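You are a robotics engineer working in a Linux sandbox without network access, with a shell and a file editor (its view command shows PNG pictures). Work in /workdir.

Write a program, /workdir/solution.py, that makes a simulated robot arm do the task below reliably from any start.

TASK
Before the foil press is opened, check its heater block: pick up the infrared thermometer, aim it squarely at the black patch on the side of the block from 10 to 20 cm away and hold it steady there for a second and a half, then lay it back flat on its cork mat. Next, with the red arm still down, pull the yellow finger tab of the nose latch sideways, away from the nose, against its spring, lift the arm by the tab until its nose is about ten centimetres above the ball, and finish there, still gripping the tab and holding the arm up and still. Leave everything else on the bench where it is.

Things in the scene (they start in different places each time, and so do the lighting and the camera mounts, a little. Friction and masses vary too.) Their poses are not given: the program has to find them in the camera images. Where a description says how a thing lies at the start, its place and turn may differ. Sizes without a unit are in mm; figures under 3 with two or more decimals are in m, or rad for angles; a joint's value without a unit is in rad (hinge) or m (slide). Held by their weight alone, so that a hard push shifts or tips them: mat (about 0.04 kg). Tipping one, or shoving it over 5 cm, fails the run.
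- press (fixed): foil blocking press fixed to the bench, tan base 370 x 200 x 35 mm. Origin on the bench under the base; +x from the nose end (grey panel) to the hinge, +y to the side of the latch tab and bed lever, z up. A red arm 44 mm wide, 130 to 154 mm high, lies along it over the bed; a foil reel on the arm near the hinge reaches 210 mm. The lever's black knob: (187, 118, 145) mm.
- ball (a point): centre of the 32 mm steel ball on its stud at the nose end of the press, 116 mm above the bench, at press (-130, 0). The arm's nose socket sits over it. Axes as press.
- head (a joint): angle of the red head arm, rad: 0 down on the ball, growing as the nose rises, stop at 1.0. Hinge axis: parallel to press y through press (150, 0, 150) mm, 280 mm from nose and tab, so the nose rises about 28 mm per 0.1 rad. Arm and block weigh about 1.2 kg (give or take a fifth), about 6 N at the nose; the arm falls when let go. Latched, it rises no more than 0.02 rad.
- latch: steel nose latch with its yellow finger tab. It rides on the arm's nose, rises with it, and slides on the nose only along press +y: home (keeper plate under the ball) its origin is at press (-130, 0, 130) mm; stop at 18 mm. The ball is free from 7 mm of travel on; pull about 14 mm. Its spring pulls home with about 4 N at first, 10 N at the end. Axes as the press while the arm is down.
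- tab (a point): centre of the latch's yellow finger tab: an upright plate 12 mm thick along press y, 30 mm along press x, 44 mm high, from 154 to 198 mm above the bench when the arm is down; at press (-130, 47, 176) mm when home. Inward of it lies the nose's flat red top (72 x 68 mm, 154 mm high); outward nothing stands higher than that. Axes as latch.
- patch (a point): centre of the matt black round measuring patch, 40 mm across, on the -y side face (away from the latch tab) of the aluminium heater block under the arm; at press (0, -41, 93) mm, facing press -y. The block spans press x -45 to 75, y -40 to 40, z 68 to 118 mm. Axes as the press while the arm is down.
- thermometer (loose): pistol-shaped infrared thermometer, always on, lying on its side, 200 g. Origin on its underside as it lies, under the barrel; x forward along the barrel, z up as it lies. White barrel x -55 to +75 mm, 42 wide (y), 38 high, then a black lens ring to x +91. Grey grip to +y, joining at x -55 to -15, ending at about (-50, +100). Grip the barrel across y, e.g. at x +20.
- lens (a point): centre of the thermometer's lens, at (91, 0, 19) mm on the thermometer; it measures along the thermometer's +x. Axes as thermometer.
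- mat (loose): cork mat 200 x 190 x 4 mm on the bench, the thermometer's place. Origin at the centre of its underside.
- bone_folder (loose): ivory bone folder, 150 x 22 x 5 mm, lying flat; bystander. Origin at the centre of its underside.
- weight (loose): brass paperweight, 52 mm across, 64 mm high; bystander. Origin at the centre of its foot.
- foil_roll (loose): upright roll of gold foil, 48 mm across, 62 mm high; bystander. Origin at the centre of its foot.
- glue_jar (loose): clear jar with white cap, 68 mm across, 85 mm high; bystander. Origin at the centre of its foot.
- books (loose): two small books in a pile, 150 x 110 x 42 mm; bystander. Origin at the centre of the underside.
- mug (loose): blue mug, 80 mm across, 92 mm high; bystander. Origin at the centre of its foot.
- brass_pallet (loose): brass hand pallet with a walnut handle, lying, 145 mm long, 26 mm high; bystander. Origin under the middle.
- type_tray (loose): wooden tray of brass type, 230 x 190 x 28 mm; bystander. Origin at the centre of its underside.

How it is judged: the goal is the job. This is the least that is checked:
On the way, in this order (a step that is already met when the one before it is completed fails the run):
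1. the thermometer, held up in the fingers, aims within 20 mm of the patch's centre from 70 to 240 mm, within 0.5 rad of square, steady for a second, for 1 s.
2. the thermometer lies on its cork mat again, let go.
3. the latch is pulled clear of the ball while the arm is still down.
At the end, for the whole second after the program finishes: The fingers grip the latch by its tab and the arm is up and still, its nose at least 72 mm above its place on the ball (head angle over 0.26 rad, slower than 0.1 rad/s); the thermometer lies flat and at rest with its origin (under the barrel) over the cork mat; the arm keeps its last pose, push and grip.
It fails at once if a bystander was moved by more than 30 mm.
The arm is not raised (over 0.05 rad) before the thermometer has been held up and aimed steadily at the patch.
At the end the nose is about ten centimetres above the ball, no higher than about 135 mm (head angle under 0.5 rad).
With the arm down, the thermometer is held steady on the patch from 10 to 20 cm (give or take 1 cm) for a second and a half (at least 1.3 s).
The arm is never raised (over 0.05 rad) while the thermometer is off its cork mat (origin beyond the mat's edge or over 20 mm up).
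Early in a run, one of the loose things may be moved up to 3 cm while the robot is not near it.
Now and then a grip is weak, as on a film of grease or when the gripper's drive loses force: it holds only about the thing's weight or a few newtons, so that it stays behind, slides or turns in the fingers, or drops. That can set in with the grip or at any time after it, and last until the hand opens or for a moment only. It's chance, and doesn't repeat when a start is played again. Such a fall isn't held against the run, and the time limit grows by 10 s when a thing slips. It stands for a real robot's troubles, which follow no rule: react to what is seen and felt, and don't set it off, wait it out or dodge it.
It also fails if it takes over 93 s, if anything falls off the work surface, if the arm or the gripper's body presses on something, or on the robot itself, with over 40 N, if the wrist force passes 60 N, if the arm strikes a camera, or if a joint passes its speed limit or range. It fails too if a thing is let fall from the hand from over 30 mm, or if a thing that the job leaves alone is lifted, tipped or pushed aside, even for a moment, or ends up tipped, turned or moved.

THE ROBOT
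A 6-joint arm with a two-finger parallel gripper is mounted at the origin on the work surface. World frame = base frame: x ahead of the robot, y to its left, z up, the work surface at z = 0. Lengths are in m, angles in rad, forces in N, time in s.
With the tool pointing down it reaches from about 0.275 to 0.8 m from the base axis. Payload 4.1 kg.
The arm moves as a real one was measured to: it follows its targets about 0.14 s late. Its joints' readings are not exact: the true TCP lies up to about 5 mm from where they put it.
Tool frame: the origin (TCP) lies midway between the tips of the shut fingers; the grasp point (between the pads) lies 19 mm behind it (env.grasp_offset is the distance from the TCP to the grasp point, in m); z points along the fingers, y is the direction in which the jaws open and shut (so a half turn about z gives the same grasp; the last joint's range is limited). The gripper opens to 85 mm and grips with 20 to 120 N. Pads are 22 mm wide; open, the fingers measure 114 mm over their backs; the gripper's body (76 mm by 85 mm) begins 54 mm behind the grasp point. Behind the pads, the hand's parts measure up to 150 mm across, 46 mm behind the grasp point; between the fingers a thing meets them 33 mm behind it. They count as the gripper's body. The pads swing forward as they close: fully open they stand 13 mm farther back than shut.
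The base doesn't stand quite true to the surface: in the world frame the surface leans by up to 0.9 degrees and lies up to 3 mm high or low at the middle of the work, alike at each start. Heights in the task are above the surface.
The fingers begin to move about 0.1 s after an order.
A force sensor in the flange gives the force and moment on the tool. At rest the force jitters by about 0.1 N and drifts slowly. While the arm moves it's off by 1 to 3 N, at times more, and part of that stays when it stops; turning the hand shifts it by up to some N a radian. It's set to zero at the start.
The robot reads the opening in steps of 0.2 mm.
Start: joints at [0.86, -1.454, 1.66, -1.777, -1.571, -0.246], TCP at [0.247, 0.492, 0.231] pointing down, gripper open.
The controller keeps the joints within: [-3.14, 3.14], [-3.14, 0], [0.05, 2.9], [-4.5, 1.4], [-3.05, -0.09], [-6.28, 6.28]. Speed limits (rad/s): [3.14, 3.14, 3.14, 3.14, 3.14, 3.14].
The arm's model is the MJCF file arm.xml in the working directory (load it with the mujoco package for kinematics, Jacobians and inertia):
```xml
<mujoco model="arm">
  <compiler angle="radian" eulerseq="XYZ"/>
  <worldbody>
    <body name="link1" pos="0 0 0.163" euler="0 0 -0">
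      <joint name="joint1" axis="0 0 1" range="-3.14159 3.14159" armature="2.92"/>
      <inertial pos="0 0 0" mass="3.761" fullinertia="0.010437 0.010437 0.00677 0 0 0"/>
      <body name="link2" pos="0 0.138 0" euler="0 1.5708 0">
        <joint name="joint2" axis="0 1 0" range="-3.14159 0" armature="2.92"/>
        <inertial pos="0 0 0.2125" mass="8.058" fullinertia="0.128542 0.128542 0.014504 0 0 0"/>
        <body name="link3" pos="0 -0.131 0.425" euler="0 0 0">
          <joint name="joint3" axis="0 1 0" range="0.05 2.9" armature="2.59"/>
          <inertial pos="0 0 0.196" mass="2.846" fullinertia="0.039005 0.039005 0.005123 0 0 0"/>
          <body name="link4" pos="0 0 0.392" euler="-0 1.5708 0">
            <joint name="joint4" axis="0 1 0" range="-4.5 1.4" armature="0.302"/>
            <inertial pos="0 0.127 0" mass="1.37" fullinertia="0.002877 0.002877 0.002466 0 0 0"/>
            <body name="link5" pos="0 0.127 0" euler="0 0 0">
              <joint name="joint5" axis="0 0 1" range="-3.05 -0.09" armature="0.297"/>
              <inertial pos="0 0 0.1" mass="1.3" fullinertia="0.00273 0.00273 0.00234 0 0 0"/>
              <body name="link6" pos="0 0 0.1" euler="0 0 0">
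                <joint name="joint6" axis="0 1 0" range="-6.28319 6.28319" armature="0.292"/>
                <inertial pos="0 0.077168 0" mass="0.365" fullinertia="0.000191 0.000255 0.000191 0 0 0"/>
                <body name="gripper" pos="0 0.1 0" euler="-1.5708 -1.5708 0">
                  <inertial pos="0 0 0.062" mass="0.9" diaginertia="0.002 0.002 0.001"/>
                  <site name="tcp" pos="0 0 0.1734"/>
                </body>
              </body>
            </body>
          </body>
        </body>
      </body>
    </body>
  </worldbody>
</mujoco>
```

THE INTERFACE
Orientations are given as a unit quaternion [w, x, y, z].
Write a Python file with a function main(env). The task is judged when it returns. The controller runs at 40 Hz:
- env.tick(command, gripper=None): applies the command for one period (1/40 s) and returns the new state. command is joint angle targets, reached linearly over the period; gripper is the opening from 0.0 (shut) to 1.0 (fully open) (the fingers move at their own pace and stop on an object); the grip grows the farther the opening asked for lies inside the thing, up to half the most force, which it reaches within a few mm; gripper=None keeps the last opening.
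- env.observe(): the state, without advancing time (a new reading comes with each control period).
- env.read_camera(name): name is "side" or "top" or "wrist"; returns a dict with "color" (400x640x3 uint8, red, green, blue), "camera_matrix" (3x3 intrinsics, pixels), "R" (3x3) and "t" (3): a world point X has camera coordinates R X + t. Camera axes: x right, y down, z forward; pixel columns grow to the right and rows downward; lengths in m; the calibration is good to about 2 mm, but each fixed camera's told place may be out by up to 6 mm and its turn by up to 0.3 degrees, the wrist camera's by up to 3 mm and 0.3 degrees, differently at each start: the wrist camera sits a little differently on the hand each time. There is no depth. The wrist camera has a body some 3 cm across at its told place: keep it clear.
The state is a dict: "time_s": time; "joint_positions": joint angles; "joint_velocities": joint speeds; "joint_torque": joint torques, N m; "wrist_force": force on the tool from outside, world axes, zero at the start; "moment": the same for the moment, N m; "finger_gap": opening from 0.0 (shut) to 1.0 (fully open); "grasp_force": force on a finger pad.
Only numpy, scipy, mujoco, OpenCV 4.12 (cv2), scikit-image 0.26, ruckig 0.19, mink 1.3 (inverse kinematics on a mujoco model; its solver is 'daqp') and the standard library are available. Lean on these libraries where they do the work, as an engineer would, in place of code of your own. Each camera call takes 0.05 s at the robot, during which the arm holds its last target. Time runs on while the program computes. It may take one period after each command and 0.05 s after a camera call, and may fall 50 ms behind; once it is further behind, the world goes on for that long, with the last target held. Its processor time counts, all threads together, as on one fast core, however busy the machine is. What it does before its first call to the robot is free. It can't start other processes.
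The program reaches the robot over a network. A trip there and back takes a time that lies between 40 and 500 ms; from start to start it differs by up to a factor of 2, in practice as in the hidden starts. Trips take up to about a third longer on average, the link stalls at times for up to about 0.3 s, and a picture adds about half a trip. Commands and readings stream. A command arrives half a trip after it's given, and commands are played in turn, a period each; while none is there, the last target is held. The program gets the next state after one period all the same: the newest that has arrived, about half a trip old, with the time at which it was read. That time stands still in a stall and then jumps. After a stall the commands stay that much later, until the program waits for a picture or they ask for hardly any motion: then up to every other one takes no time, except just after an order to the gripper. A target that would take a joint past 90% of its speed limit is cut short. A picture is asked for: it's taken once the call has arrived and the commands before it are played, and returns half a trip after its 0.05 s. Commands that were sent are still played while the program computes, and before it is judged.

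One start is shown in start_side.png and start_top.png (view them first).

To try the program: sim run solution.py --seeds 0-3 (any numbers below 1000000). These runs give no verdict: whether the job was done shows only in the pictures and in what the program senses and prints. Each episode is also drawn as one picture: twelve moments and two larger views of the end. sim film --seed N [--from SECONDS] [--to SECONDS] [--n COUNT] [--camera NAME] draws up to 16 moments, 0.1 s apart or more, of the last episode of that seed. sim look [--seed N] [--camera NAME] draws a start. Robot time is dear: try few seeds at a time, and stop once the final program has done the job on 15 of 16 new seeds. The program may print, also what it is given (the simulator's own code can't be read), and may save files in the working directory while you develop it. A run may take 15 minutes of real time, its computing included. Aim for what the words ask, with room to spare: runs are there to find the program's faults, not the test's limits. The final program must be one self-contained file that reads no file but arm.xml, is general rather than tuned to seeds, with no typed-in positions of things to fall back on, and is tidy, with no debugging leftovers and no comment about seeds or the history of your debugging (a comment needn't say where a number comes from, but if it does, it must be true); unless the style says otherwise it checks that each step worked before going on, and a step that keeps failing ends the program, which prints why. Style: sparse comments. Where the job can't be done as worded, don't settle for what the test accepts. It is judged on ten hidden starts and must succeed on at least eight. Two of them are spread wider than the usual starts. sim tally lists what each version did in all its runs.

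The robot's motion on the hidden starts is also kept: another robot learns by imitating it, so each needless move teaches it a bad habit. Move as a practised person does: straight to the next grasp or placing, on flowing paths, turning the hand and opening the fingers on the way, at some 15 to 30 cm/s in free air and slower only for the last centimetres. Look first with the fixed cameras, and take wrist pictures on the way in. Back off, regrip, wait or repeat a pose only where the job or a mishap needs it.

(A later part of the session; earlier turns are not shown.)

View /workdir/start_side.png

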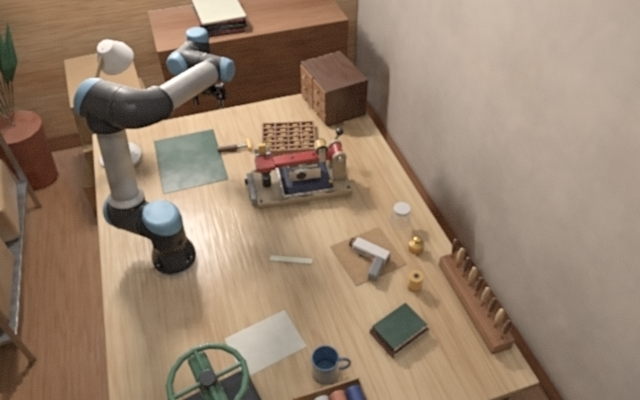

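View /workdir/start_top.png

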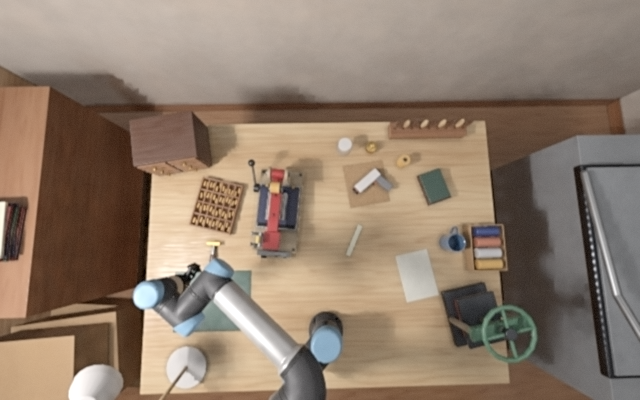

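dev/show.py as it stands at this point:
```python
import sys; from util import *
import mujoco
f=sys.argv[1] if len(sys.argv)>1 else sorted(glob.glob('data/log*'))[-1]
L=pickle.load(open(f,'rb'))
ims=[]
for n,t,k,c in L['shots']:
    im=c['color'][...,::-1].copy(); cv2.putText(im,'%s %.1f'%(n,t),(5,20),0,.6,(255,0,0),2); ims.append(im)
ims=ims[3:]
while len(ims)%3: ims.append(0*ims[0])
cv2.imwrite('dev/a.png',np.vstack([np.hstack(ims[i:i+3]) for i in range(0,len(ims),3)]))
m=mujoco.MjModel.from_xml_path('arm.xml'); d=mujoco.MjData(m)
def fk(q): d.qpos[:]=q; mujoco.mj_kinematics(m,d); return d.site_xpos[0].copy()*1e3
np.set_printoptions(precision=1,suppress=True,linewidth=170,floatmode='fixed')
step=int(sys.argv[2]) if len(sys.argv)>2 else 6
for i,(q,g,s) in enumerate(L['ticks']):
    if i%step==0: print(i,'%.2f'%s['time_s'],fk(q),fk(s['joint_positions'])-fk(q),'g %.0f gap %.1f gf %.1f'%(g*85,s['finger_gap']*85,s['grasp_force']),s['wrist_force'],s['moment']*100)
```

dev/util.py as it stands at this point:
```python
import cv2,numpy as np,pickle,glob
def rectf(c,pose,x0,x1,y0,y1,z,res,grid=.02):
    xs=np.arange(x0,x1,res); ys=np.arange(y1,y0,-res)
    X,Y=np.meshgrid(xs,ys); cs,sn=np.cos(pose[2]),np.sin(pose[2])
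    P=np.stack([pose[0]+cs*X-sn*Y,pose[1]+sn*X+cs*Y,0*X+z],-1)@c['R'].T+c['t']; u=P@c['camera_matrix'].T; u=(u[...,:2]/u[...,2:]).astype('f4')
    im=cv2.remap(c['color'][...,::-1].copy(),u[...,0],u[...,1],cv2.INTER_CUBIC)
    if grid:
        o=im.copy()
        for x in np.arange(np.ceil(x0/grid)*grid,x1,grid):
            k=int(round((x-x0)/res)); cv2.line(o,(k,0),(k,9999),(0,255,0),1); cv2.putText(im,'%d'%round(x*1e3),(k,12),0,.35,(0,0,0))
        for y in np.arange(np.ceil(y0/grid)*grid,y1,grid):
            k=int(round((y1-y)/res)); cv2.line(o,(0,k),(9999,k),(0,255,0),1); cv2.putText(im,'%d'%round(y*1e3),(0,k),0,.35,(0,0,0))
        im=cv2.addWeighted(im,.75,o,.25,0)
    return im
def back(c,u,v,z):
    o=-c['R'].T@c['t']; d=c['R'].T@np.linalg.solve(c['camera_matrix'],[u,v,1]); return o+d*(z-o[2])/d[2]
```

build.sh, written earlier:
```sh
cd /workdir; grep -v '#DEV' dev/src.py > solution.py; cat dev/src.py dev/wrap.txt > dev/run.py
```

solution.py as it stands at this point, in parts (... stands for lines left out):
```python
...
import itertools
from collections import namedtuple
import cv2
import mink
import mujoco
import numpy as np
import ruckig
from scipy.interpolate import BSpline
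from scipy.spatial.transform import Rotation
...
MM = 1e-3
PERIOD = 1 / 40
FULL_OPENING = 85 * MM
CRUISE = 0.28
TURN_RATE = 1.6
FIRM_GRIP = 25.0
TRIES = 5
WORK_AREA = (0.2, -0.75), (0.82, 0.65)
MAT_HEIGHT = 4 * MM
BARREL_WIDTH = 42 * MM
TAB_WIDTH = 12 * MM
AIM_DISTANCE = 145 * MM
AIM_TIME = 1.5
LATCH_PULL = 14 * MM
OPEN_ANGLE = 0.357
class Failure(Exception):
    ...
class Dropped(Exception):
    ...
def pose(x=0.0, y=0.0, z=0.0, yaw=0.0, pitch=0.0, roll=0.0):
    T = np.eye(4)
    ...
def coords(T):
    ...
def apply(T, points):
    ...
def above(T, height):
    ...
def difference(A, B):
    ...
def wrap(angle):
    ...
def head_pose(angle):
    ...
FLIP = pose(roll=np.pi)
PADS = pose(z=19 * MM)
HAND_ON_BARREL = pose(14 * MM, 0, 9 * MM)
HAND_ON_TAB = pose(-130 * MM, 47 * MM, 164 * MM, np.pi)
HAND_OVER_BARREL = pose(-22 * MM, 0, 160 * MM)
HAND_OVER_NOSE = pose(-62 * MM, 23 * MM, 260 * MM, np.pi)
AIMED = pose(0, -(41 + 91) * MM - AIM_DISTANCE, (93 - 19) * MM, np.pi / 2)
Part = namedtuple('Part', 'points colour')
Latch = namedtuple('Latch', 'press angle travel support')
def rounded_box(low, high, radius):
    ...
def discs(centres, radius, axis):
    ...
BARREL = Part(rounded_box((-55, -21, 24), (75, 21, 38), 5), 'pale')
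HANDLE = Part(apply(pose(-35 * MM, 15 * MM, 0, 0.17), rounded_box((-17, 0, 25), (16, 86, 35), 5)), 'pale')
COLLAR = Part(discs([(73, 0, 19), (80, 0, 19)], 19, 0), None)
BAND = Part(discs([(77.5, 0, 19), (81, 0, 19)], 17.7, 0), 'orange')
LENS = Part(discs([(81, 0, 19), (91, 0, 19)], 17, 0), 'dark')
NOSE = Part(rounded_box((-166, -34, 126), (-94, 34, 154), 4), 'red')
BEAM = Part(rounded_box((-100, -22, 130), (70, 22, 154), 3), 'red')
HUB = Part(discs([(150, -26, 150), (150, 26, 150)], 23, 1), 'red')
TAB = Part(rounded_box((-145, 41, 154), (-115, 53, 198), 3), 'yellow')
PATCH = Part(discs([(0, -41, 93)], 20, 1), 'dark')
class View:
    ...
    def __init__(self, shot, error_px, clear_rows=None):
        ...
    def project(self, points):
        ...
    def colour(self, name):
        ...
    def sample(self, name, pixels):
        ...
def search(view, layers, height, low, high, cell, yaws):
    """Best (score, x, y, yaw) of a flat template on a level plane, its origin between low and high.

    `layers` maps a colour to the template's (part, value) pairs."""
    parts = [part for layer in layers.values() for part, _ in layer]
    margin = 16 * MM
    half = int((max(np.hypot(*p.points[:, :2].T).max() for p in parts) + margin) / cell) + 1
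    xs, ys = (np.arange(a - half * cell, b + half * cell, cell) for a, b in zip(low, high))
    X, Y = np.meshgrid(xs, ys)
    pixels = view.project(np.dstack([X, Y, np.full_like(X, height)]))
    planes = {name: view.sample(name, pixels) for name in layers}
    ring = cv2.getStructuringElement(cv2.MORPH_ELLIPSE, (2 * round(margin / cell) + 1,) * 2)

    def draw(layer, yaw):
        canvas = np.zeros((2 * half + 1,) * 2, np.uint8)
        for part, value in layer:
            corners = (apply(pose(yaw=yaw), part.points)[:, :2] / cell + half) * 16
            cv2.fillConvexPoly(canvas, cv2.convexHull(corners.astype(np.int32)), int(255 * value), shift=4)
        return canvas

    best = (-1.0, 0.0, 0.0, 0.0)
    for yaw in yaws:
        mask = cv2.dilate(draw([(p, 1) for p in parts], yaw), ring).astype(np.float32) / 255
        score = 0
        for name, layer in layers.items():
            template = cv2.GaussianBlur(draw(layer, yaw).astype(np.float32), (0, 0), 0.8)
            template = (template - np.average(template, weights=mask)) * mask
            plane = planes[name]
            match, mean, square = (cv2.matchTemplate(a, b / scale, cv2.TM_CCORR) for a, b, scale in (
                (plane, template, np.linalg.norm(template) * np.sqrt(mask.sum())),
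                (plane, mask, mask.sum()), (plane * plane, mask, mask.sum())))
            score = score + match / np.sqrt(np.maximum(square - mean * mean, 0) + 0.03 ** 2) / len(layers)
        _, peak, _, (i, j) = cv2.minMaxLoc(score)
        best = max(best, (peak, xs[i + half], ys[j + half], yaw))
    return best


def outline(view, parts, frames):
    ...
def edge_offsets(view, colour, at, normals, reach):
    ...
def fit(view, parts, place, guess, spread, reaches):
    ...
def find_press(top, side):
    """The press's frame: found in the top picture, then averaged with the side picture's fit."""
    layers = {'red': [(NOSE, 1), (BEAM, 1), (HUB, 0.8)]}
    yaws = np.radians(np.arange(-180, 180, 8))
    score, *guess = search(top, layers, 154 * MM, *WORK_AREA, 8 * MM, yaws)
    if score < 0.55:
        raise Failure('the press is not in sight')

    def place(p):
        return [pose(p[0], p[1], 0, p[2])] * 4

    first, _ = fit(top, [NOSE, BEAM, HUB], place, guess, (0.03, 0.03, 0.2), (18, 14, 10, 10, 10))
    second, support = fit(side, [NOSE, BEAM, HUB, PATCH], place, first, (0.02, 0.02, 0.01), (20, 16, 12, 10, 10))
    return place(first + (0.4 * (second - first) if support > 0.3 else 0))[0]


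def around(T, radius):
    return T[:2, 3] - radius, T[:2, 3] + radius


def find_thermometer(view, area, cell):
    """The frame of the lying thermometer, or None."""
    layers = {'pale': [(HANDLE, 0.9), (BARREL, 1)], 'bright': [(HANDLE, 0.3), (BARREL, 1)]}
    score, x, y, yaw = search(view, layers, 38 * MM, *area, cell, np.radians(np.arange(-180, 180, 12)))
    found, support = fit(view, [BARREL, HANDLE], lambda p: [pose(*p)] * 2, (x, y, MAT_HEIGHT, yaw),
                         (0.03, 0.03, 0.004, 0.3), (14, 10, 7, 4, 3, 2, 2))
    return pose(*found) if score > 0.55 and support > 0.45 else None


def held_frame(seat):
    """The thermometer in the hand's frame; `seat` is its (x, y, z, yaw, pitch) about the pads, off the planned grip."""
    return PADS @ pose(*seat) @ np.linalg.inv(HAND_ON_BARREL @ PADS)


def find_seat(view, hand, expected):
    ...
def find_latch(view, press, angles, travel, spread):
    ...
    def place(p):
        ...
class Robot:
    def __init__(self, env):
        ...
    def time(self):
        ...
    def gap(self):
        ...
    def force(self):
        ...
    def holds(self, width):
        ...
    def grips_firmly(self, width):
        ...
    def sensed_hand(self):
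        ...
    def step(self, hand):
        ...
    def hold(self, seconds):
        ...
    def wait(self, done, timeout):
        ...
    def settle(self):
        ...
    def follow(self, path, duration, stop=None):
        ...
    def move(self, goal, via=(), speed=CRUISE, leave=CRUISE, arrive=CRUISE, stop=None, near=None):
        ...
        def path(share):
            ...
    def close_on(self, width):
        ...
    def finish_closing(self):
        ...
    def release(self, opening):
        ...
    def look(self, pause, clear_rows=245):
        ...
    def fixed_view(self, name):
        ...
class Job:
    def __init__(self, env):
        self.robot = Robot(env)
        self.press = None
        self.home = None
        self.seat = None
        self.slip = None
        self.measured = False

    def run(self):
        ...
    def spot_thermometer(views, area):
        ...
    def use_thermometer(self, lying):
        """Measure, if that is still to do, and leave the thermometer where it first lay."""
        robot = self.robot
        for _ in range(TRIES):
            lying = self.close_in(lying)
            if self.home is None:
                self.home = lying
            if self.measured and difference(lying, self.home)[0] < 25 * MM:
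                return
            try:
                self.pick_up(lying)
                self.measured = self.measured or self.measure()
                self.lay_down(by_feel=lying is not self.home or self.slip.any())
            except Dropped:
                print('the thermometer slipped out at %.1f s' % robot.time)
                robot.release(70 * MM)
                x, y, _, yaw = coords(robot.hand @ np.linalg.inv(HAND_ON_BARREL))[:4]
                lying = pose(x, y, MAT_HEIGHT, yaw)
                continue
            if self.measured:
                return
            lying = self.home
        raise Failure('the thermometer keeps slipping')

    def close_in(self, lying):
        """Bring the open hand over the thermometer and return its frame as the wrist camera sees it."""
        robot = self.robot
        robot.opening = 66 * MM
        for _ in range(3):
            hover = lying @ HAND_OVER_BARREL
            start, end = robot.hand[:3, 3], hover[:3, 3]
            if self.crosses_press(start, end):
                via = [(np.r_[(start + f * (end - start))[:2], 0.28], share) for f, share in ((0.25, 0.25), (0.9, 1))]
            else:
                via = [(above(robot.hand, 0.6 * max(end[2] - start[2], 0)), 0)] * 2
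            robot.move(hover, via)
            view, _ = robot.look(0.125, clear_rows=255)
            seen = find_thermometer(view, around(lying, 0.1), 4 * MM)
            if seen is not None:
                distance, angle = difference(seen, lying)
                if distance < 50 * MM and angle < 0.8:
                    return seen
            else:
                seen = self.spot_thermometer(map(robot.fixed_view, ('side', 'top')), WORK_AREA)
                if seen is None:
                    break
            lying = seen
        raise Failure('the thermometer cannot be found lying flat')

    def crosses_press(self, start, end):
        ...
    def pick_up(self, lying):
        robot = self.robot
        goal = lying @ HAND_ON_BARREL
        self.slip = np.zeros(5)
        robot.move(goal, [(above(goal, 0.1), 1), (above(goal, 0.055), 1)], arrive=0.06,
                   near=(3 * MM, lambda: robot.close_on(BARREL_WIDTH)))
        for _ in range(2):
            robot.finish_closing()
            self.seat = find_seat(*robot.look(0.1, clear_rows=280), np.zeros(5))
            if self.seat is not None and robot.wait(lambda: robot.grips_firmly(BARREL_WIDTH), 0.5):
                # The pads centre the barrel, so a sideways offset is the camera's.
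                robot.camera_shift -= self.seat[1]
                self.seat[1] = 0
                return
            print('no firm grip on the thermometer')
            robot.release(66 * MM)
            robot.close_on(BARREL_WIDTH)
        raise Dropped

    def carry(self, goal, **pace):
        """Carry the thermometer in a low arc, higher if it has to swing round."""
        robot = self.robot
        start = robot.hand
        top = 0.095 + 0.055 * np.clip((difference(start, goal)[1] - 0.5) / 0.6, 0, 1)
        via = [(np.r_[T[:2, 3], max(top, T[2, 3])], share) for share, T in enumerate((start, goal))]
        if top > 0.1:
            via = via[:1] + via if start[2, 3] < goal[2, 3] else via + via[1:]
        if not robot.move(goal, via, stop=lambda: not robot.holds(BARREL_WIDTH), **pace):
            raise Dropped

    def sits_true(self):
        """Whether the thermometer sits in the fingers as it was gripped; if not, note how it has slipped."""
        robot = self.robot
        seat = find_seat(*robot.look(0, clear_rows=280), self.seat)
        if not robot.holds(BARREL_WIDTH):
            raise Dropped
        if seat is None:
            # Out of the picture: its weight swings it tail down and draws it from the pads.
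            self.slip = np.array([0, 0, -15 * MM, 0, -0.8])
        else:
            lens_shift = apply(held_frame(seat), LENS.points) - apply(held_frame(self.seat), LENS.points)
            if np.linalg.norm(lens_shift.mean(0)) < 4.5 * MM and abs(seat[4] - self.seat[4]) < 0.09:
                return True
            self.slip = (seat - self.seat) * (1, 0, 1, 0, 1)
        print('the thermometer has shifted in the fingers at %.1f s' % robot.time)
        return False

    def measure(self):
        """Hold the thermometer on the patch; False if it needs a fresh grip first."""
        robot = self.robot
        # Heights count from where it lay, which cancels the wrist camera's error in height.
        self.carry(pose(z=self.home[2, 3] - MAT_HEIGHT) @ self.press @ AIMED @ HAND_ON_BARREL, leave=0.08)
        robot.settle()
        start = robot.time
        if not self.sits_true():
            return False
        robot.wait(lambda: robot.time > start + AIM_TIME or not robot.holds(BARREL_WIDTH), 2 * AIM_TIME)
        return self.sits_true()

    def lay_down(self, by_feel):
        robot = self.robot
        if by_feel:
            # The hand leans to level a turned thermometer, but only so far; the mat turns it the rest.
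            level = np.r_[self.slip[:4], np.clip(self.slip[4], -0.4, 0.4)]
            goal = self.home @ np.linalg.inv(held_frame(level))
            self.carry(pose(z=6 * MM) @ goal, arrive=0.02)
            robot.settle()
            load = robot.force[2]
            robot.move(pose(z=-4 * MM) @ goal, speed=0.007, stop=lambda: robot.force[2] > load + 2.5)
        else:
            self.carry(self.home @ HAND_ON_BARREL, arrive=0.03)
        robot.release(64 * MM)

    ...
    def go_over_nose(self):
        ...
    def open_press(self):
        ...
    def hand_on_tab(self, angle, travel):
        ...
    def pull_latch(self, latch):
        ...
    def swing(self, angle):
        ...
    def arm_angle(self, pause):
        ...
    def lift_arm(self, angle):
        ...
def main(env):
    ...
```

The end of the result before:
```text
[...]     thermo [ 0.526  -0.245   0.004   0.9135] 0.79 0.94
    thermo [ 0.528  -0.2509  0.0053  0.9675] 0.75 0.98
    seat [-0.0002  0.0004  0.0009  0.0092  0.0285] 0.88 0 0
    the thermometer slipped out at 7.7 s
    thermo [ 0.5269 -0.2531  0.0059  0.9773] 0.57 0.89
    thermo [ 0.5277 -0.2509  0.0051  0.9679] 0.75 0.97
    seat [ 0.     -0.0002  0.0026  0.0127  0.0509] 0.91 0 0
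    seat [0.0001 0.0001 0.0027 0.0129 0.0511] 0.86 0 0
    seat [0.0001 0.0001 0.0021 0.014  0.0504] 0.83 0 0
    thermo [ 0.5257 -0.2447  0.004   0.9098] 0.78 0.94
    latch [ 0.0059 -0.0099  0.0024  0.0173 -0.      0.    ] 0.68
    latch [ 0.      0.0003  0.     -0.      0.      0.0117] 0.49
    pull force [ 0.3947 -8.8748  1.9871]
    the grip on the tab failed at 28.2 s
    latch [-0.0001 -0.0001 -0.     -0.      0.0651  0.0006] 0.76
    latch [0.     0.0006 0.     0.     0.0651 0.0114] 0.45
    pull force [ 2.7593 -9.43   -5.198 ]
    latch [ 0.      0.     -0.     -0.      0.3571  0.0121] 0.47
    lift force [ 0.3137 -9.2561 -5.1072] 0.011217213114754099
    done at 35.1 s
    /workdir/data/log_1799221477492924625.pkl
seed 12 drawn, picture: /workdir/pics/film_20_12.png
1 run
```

```bash
cd /workdir; python dev/show.py data/log_1799221477492924625.pkl 1 > /tmp/o; cp dev/a.png dev/b.png; python - <<'E'
import pickle,numpy as np,cv2
L=pickle.load(open('data/log_1799221477492924625.pkl','rb')); F=np.array([np.linalg.norm(t[2]['wrist_force']) for t in L['ticks']]); i=F.argmax(); print(i)
print(''.join(open('/tmp/o').readlines()[i-60:i+20:3]))
L=pickle.load(open('data/log_1799221422381770230.pkl','rb')); ims=[s[3]['color'][...,::-1] for s in L['shots']]
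ims[0]=cv2.resize(ims[0][150:250,330:490],(640,400),interpolation=cv2.INTER_CUBIC); ims[1]=cv2.resize(ims[1][250:350,230:390],(640,400),interpolation=cv2.INTER_CUBIC)
cv2.imwrite('dev/a.png',np.vstack([np.hstack(ims[:2]),np.hstack(ims[2:4])]))
E
```

View /workdir/dev/a.png

View /workdir/dev/b.png

```text
683
623 18.83 [ 535.9 -239.4   19.9] [-0.1  0.1  0.3] g 0 gap 41.0 gf 60.9 [-0.0  0.3 -1.0] [ 1.0 -3.0  0.2]
626 18.92 [ 535.9 -239.4   19.6] [-0.1  0.1  0.6] g 0 gap 41.0 gf 60.9 [-0.1 -0.1 -0.8] [ 1.4 -2.8 -0.3]
629 18.98 [ 535.9 -239.4   19.1] [-0.1  0.1  0.9] g 0 gap 41.0 gf 60.9 [-0.1  0.2 -1.0] [ 1.1 -2.4  0.1]
632 19.05 [ 535.9 -239.4   18.6] [-0.1  0.1  1.3] g 0 gap 41.0 gf 60.9 [-0.2  0.1 -1.0] [ 0.9 -3.1  0.8]
635 19.13 [ 535.9 -239.4   18.1] [-0.1  0.1  1.6] g 0 gap 41.0 gf 60.9 [-0.2  0.3 -1.0] [ 0.7 -3.3  0.2]
638 19.18 [ 535.9 -239.4   17.6] [-0.1  0.1  1.9] g 0 gap 41.0 gf 60.9 [-0.6  0.5 -1.2] [-1.2 -2.6 -0.6]
641 19.28 [ 535.9 -239.4   17.0] [-0.1  0.1  1.8] g 0 gap 41.0 gf 60.9 [-0.5  0.7 -1.1] [-2.0 -4.0  0.3]
644 19.36 [ 535.9 -239.4   16.5] [-0.1  0.1  1.9] g 0 gap 41.0 gf 60.9 [-0.4  0.8 -0.7] [-1.7 -3.3 -0.7]
647 19.44 [ 535.9 -239.4   16.0] [-0.1  0.1  1.8] g 0 gap 41.0 gf 60.9 [-0.6  0.5 -0.8] [-0.8 -3.0 -0.2]
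650 19.52 [ 535.9 -239.4   15.5] [-0.1  0.1  1.8] g 0 gap 41.0 gf 60.9 [-0.6  0.5 -1.3] [-1.5 -3.3 -0.1]
653 19.58 [ 535.9 -239.4   14.9] [-0.1  0.1  1.9] g 0 gap 41.0 gf 60.9 [-0.9  0.5 -1.7] [-1.9 -7.0  1.1]
656 19.67 [ 535.9 -239.4   14.4] [-0.1  0.1  1.8] g 0 gap 41.0 gf 60.9 [-0.4  0.4 -1.2] [-1.9 -3.7  0.3]
659 19.73 [ 535.9 -239.4   13.9] [-0.1  0.1  1.9] g 0 gap 41.0 gf 60.8 [-0.4  0.4 -1.3] [-1.4 -3.5  0.0]
662 19.81 [ 535.9 -239.4   13.4] [-0.1  0.1  1.9] g 0 gap 41.0 gf 60.9 [-0.1  0.2 -1.5] [-1.2 -4.0  0.8]
665 19.89 [ 535.9 -239.4   12.8] [-0.1  0.1  1.8] g 0 gap 41.0 gf 60.8 [-0.3  0.3 -1.7] [-0.8 -5.1  0.6]
668 19.95 [ 535.9 -239.4   12.3] [-0.0  0.0  2.1] g 0 gap 41.0 gf 62.0 [-3.6  2.6  9.3] [63.3 92.5 -2.1]
671 20.00 [ 535.9 -239.4   12.0] [ 0.1 -0.1  2.4] g 0 gap 41.0 gf 62.6 [-5.3  3.5 13.9] [ 97.7 143.8  -3.9]
674 20.12 [ 535.9 -239.4   12.0] [ 0.3 -0.2  2.3] g 0 gap 41.0 gf 64.0 [-8.8  5.7 25.6] [172.5 261.5  -6.2]
677 20.18 [ 535.9 -239.4   12.0] [ 0.4 -0.3  2.2] g 64 gap 41.0 gf 64.9 [-10.3   6.9  32.2] [217.9 329.7  -8.2]
680 20.27 [ 535.9 -239.4   12.0] [ 0.6 -0.4  2.2] g 64 gap 41.0 gf 65.6 [-11.5   8.1  37.9] [255.7 390.0 -10.6]
683 20.34 [ 535.9 -239.4   12.0] [ 0.6 -0.5  2.2] g 64 gap 41.0 gf 65.8 [-12.2   8.3  39.5] [268.5 410.6 -10.8]
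686 20.41 [ 535.9 -239.4   12.0] [ 0.3 -0.2  1.0] g 64 gap 47.8 gf 0.0 [-1.0  0.8  0.7] [-0.0  0.2  0.9]
689 20.49 [ 535.9 -239.4   12.1] [ 0.0 -0.0  0.1] g 64 gap 60.0 gf 0.0 [-0.6  0.3  0.3] [-1.6 -1.7  1.0]
692 20.57 [ 535.9 -239.4   13.5] [ 0.0 -0.0 -1.4] g 64 gap 63.9 gf 0.0 [-0.5  0.7  0.5] [-3.4 -2.6  0.3]
695 20.63 [ 535.9 -239.4   18.0] [ 0.0 -0.0 -6.0] g 64 gap 64.1 gf 0.0 [-0.6  0.7  0.2] [-4.4 -2.8  0.8]
698 20.72 [ 535.9 -239.3   27.0] [ -0.0  -0.0 -15.0] g 64 gap 64.1 gf 0.0 [-0.7  0.6  0.2] [-3.8 -2.1  0.4]
701 20.79 [ 535.9 -239.1   40.8] [ -0.0  -0.2 -28.2] g 64 gap 64.1 gf 0.0 [-0.4  0.4 -0.2] [-3.4 -2.3  0.4]
```

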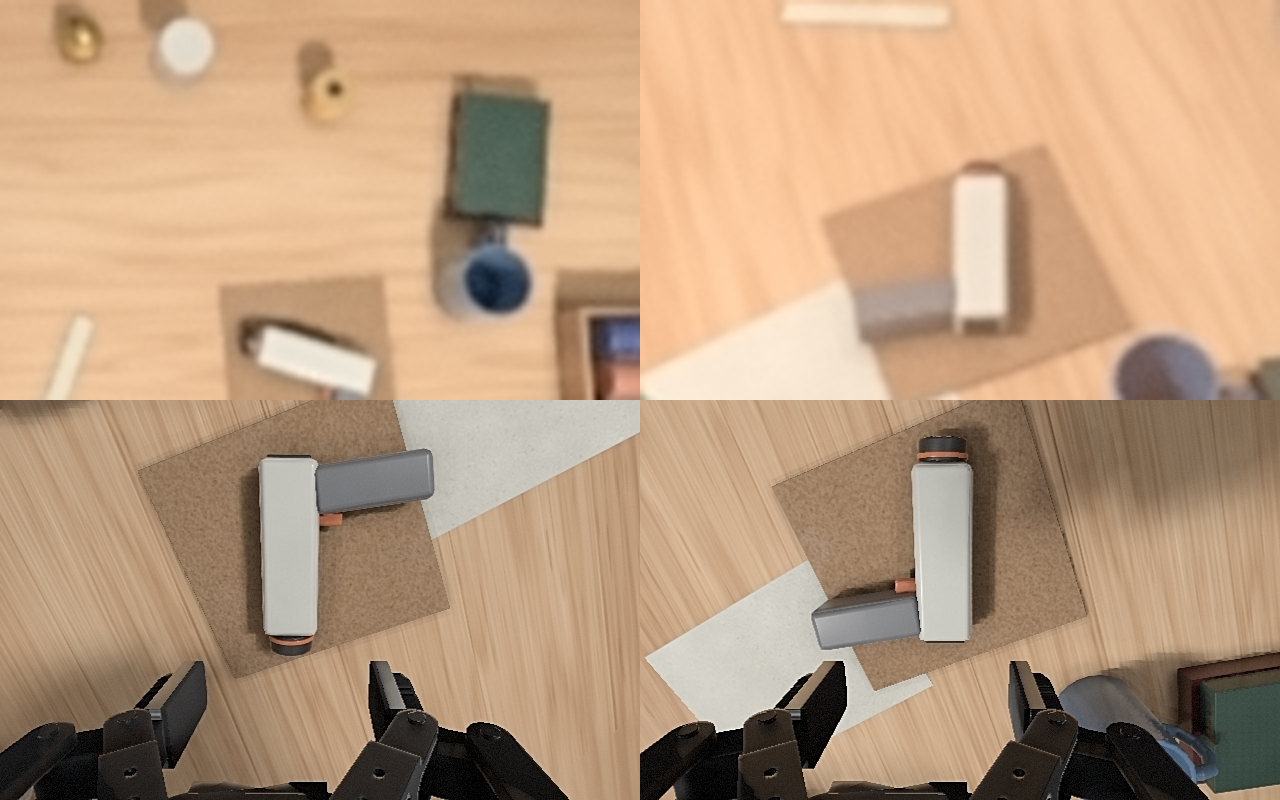

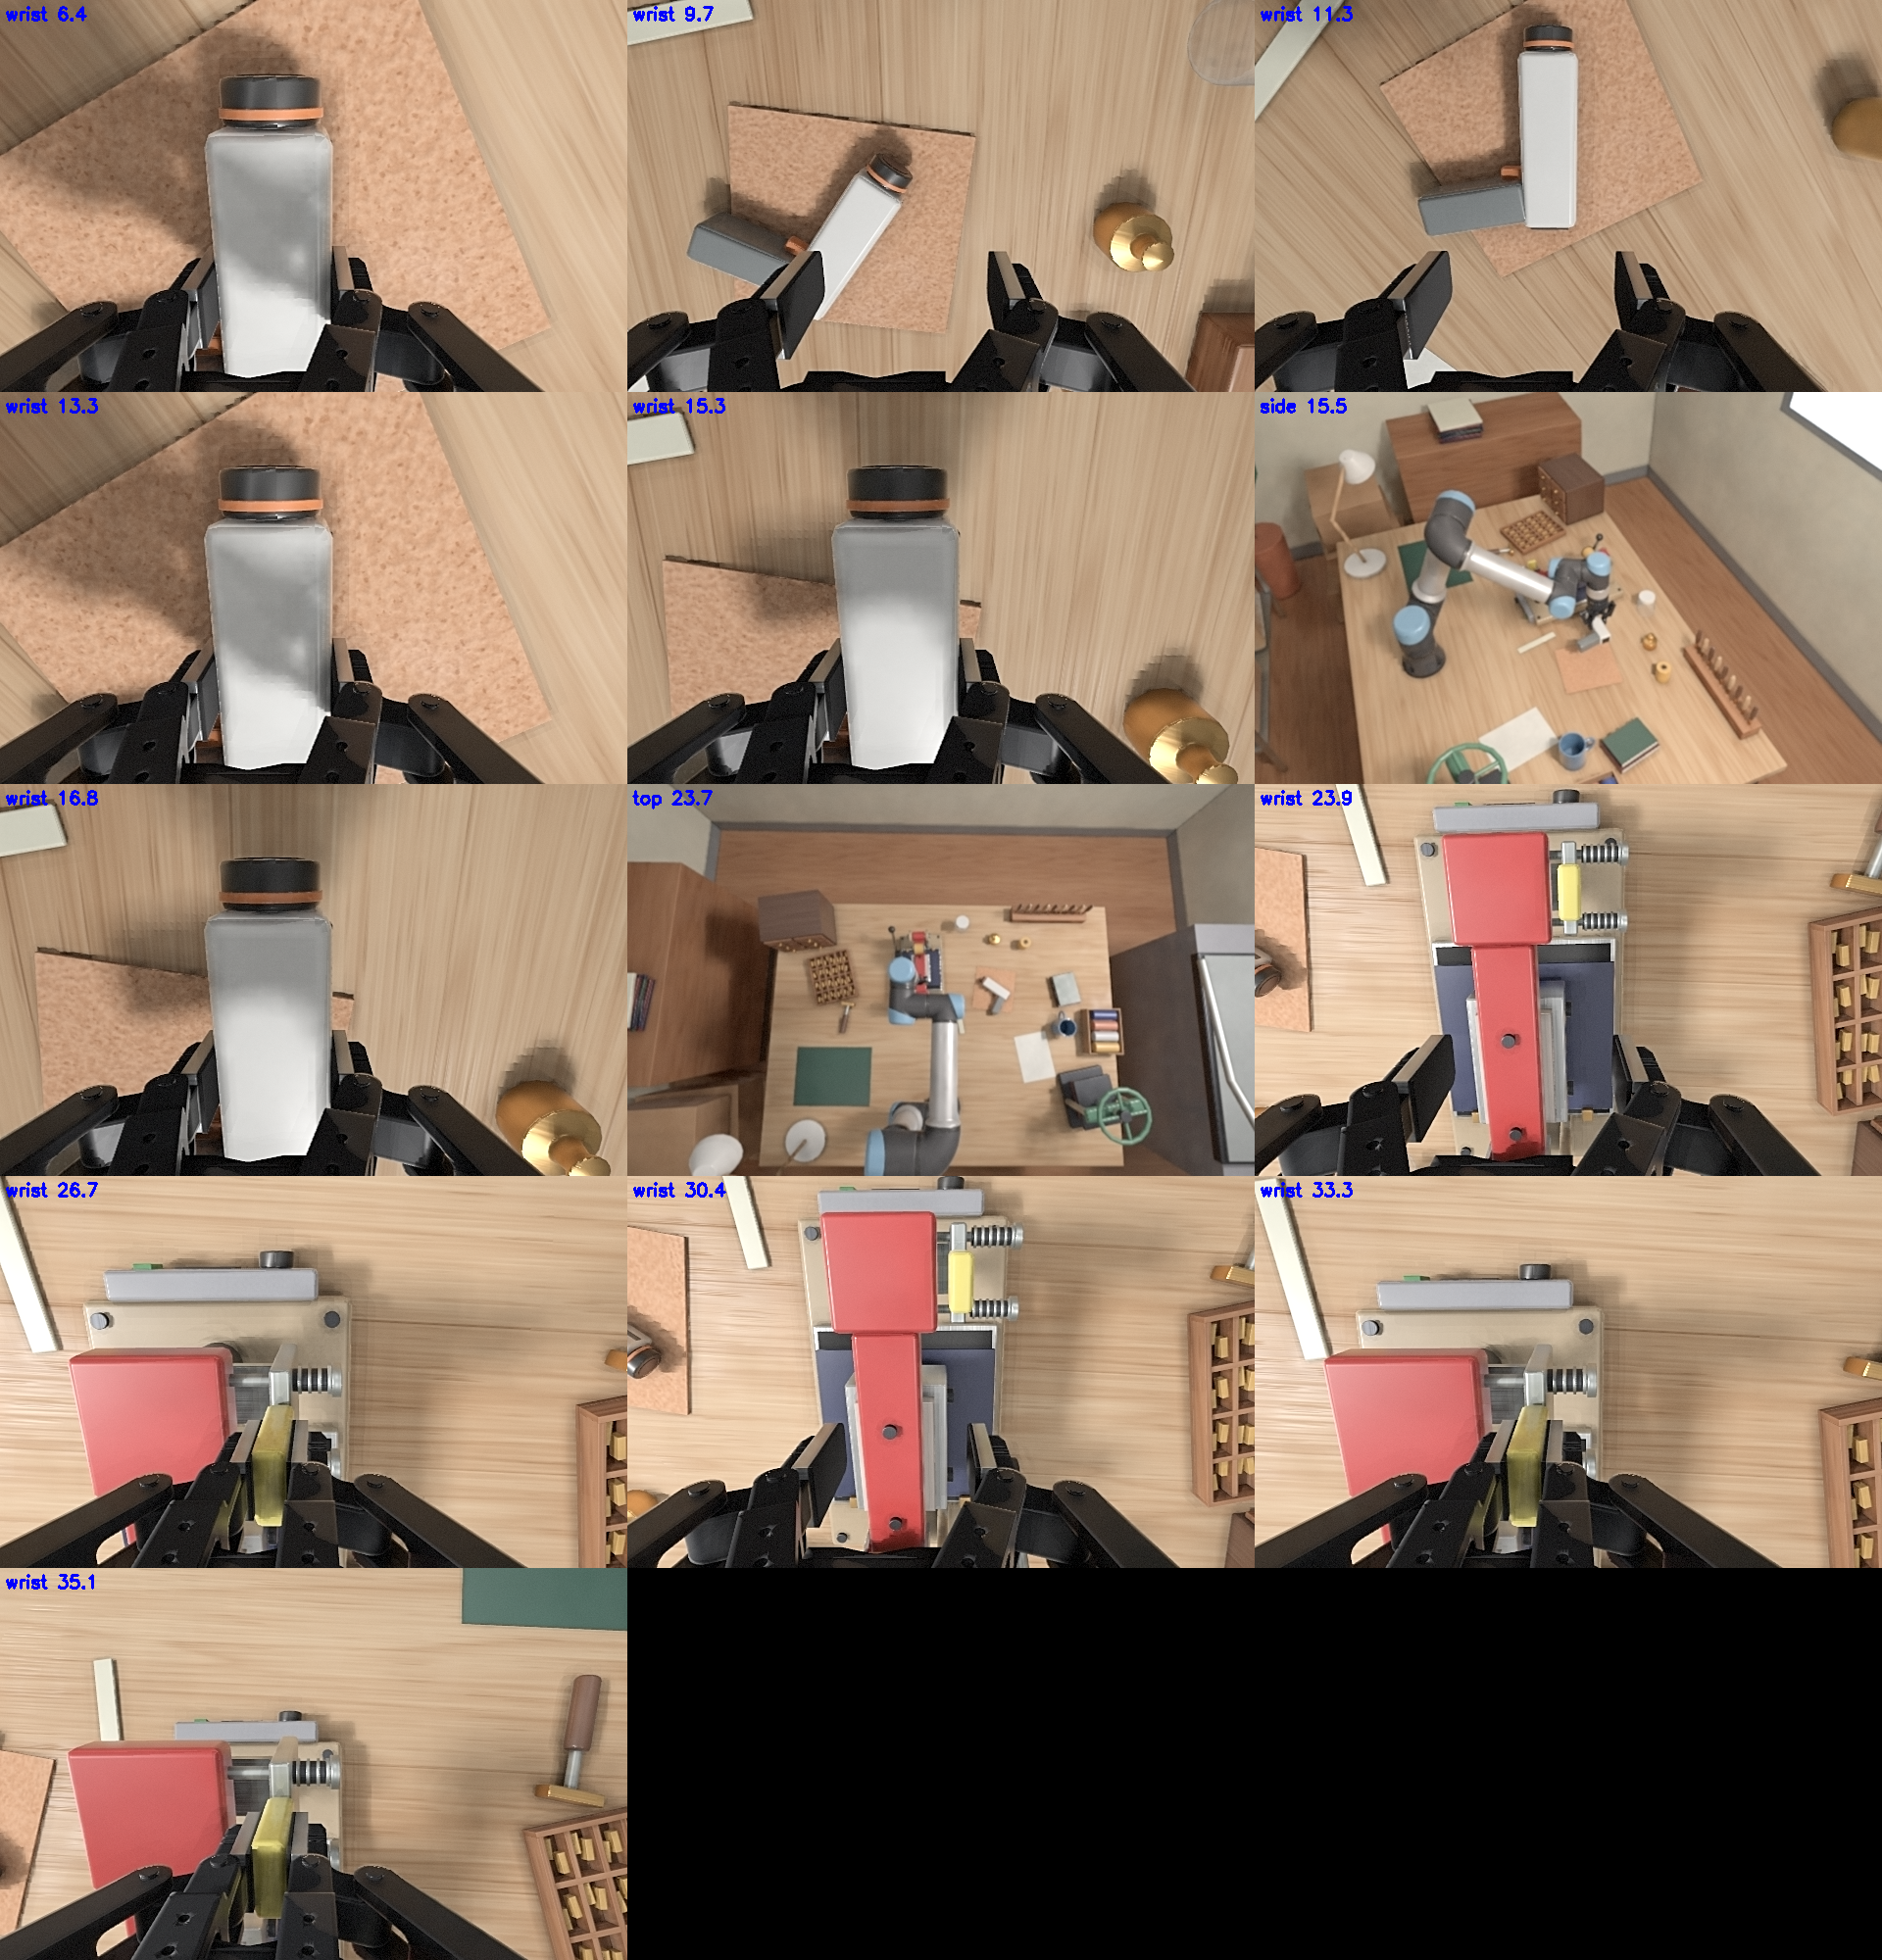

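```bash
cd /workdir; python - <<'E'
s=open('dev/src.py').read()
def rep(a,b,n=1):
    global s
    assert s.count(a)>=1,a
    s=s.replace(a,b)
def between(a,b,new):
    global s
    i=s.index(a); j=s.index(b,i); s=s[:i]+new+s[j:]
rep("Best (score, x, y, yaw) of a flat template on a level plane, its origin between low and high.","For each yaw, the best (score, x, y, yaw) of a flat template on a level plane between low and high.")
rep("    best = (-1.0, 0.0, 0.0, 0.0)\n","    matches = []\n")
rep("        best = max(best, (peak, xs[i + half], ys[j + half], yaw))\n    return best","        matches.append((peak, xs[i + half], ys[j + half], yaw))\n    return matches")
rep("search(top, layers, 154 * MM, *WORK_AREA, 8 * MM, yaws)","max(search(top, layers, 154 * MM, *WORK_AREA, 8 * MM, yaws))")
between("def find_thermometer(","def held_frame(",'''def likeness(view, T):
    """From 0 to 1: a pale barrel, a pale but darker grip and a dark lens ring are seen where T puts them."""
    def shade(colour, start, end):
        return view.sample(colour, view.project(apply(T, MM * np.linspace(start, end, 9)))[None])

    barrel, grip, ring = ((-35, 0, 38), (55, 0, 38)), ((-39, 38, 35), (-47, 85, 35)), ((78, 0, 36), (94, 0, 36))
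    white = np.median(shade('bright', *barrel))
    cues = [np.median(shade('pale', *grip)) / 0.18, (white - np.median(shade('bright', *grip))) / 0.04,
            (white - shade('bright', *ring).min()) / 0.2]
    return np.clip(np.median(shade('pale', *barrel)) / 0.15, 0, 1) * np.clip(cues, 0, 1) @ (0.5, 0.15, 0.35)


def find_thermometer(view, area, cell):
    """The frame of the lying thermometer, or None."""
    layers = {'pale': [(HANDLE, 0.9), (BARREL, 1)], 'bright': [(HANDLE, 0.3), (BARREL, 1)]}
    matches = search(view, layers, 38 * MM, *area, cell, np.radians(np.arange(-180, 180, 12)))
    score, x, y, yaw = max(((match + likeness(view, pose(x, y, MAT_HEIGHT, yaw))) / 2, x, y, yaw)
                           for match, x, y, yaw in matches)
    found, support = fit(view, [BARREL, HANDLE], lambda p: [pose(*p)] * 2, (x, y, MAT_HEIGHT, yaw),
                         (0.03, 0.03, 0.004, 0.3), (14, 10, 7, 4, 3, 2, 2))
    print('thermo', found, round(score, 2), round(support, 2)) #DEV
    return pose(*found) if score > 0.68 and support > 0.4 else None


''')
rep("""                distance, angle = difference(seen, lying)
                if distance < 50 * MM and angle < 0.8:
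""","""                if difference(seen, lying)[0] < 55 * MM:
""")
rep("""            if self.home is None:
                self.home = lying
            if self.measured and difference(lying, self.home)[0] < 25 * MM:
                return
""","""            if self.home is None or difference(lying, self.home)[0] < 20 * MM:
                self.home = lying
                if self.measured:
                    return
""")
rep("coords(robot.hand @ np.linalg.inv(HAND_ON_BARREL))[:4]","coords(self.last_held @ np.linalg.inv(HAND_ON_BARREL))[:4]")
rep("        self.measured = False\n","        self.last_held = None\n        self.measured = False\n")
rep("        self.slip = np.zeros(5)\n        robot.move(goal","        self.slip, self.last_held = np.zeros(5), goal\n        robot.move(goal")
rep("""        if not robot.move(goal, via, stop=lambda: not robot.holds(BARREL_WIDTH), **pace):
            raise Dropped
""","""        if not robot.move(goal, via, stop=self.lost, **pace):
            raise Dropped

    def lost(self):
        """Whether the thermometer has left the fingers; keeps track of where it last was."""
        if self.robot.gap > BARREL_WIDTH - 3 * MM:
            self.last_held = self.robot.sensed_hand()
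        return not self.robot.holds(BARREL_WIDTH)
""")
rep("        if not robot.holds(BARREL_WIDTH):\n            raise Dropped\n        if seat","        if self.lost():\n            raise Dropped\n        if seat")
rep("start + AIM_TIME or not robot.holds(BARREL_WIDTH)","start + AIM_TIME or self.lost()")
rep("""            self.carry(pose(z=6 * MM) @ goal, arrive=0.02)
            robot.settle()
            load = robot.force[2]
            robot.move(pose(z=-4 * MM) @ goal, speed=0.007, stop=lambda: robot.force[2] > load + 2.5)
""","""            self.carry(pose(z=5 * MM) @ goal, arrive=0.02)
            robot.settle()
            load = robot.force[2]
            if not robot.move(pose(z=-2 * MM) @ goal, speed=0.005, stop=lambda: robot.force[2] > load + 2):
                robot.step(robot.sensed_hand())
""")
open('dev/src.py','w').write(s)
E
sh dev/build.sh; mkdir -p looks
for s in $(seq 0 23); do cp pics/look_$((3+s)).png looks/top_$s.png; cp pics/look_$((27+s)).png looks/side_$s.png; done
for s in $(seq 24 119); do for c in top side; do p=$(sim look --seed $s --camera $c | sed 's/picture: //'); mv $p looks/${c}_$s.png; done; done
cat > dev/t10.py <<'E'
from util import *
from src import *
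import io,contextlib,sys
d=pickle.load(open(sorted(glob.glob('data/cap*'))[0],'rb'))
layers = {'pale': [(HANDLE, 0.9), (BARREL, 1)], 'bright': [(HANDLE, 0.3), (BARREL, 1)]}
def rank(v,area,cell):
    m=search(v,layers,.038,*area,cell,np.radians(np.arange(-180,180,12)))
    m=sorted([((a+likeness(v,pose(x,y,.004,w)))/2,x,y,w) for a,x,y,w in m],reverse=True); b=m[0]
    o=next((k for k in m if abs(wrap(k[3]-b[3]))>.6 or np.hypot(k[1]-b[1],k[2]-b[2])>.05)); return b,o[0]
if __name__=='__main__':
  tiles=[]; R=[]
  for s in range(120):
    V={c:View(dict(d[c],color=cv2.imread(f'looks/{c}_{s}.png')[...,::-1]),6) for c in('top','side')}
    b,o=rank(V['top'],WORK_AREA,.006); b2,o2=rank(V['side'],WORK_AREA,.006)
    with contextlib.redirect_stdout(io.StringIO()): T=find_thermometer(V['top'],WORK_AREA,.006); T2=find_thermometer(V['side'],WORK_AREA,.006)
    m=sorted(search(V['top'],{'red': [(NOSE, 1), (BEAM, 1), (HUB, 0.8)]},.154,*WORK_AREA,.008,np.radians(np.arange(-180,180,8))),reverse=True); p=m[0]; po=next(k[0] for k in m if abs(wrap(k[3]-p[3]))>.5)
    R.append((*b,o,b2[0],o2,*p,po))
    if b[0]<.8 or b[0]-o<.12 or T is None or T2 is None or abs(wrap(b[3]-b2[3]))>.4 or p[0]<.75 or p[0]-po<.1: print(s,'top',np.round(b,2),round(o,2),T is not None,'side',np.round(b2,2),round(o2,2),T2 is not None,'press',np.round(p,2),round(po,2))
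  R=np.array(R); np.set_printoptions(precision=2,suppress=True,linewidth=150); print(R.min(0)); print(R.max(0)); np.save('dev/layouts.npy',R)
  for f in sorted(glob.glob('data/log*')):
    L=pickle.load(open(f,'rb')); w=next(s for s in L['shots'] if s[0]=='wrist' and s[2]>0); v=View(w[3],2,255); b,o=rank(v,(v.centre[:2]-.13,v.centre[:2]+.13),.004); print('wrist %.2f %.2f'%(b[0],o),end='; ')
E
OMP_NUM_THREADS=1 python dev/t10.py
```

```text
  File "<stdin>", line 56
    ""","""        if not robot.move(goal, via, stop=self.lost, **pace):
        ^^^^^^^^^^^^^^^^^^^^^^^^^^^^^^^^^^^^^^^^^^^^^^^^^^^^^^^^^^^^^^^^
SyntaxError: invalid syntax. Perhaps you forgot a comma?
Traceback (most recent call last):
  File "/workdir/dev/t10.py", line 14, in <module>
    b,o=rank(V['top'],WORK_AREA,.006); b2,o2=rank(V['side'],WORK_AREA,.006)
        ~~~~^^^^^^^^^^^^^^^^^^^^^^^^^
  File "/workdir/dev/t10.py", line 8, in rank
    m=sorted([((a+likeness(v,pose(x,y,.004,w)))/2,x,y,w) for a,x,y,w in m],reverse=True); b=m[0]
                                                             ^^^^^^^
TypeError: cannot unpack non-iterable float object
```

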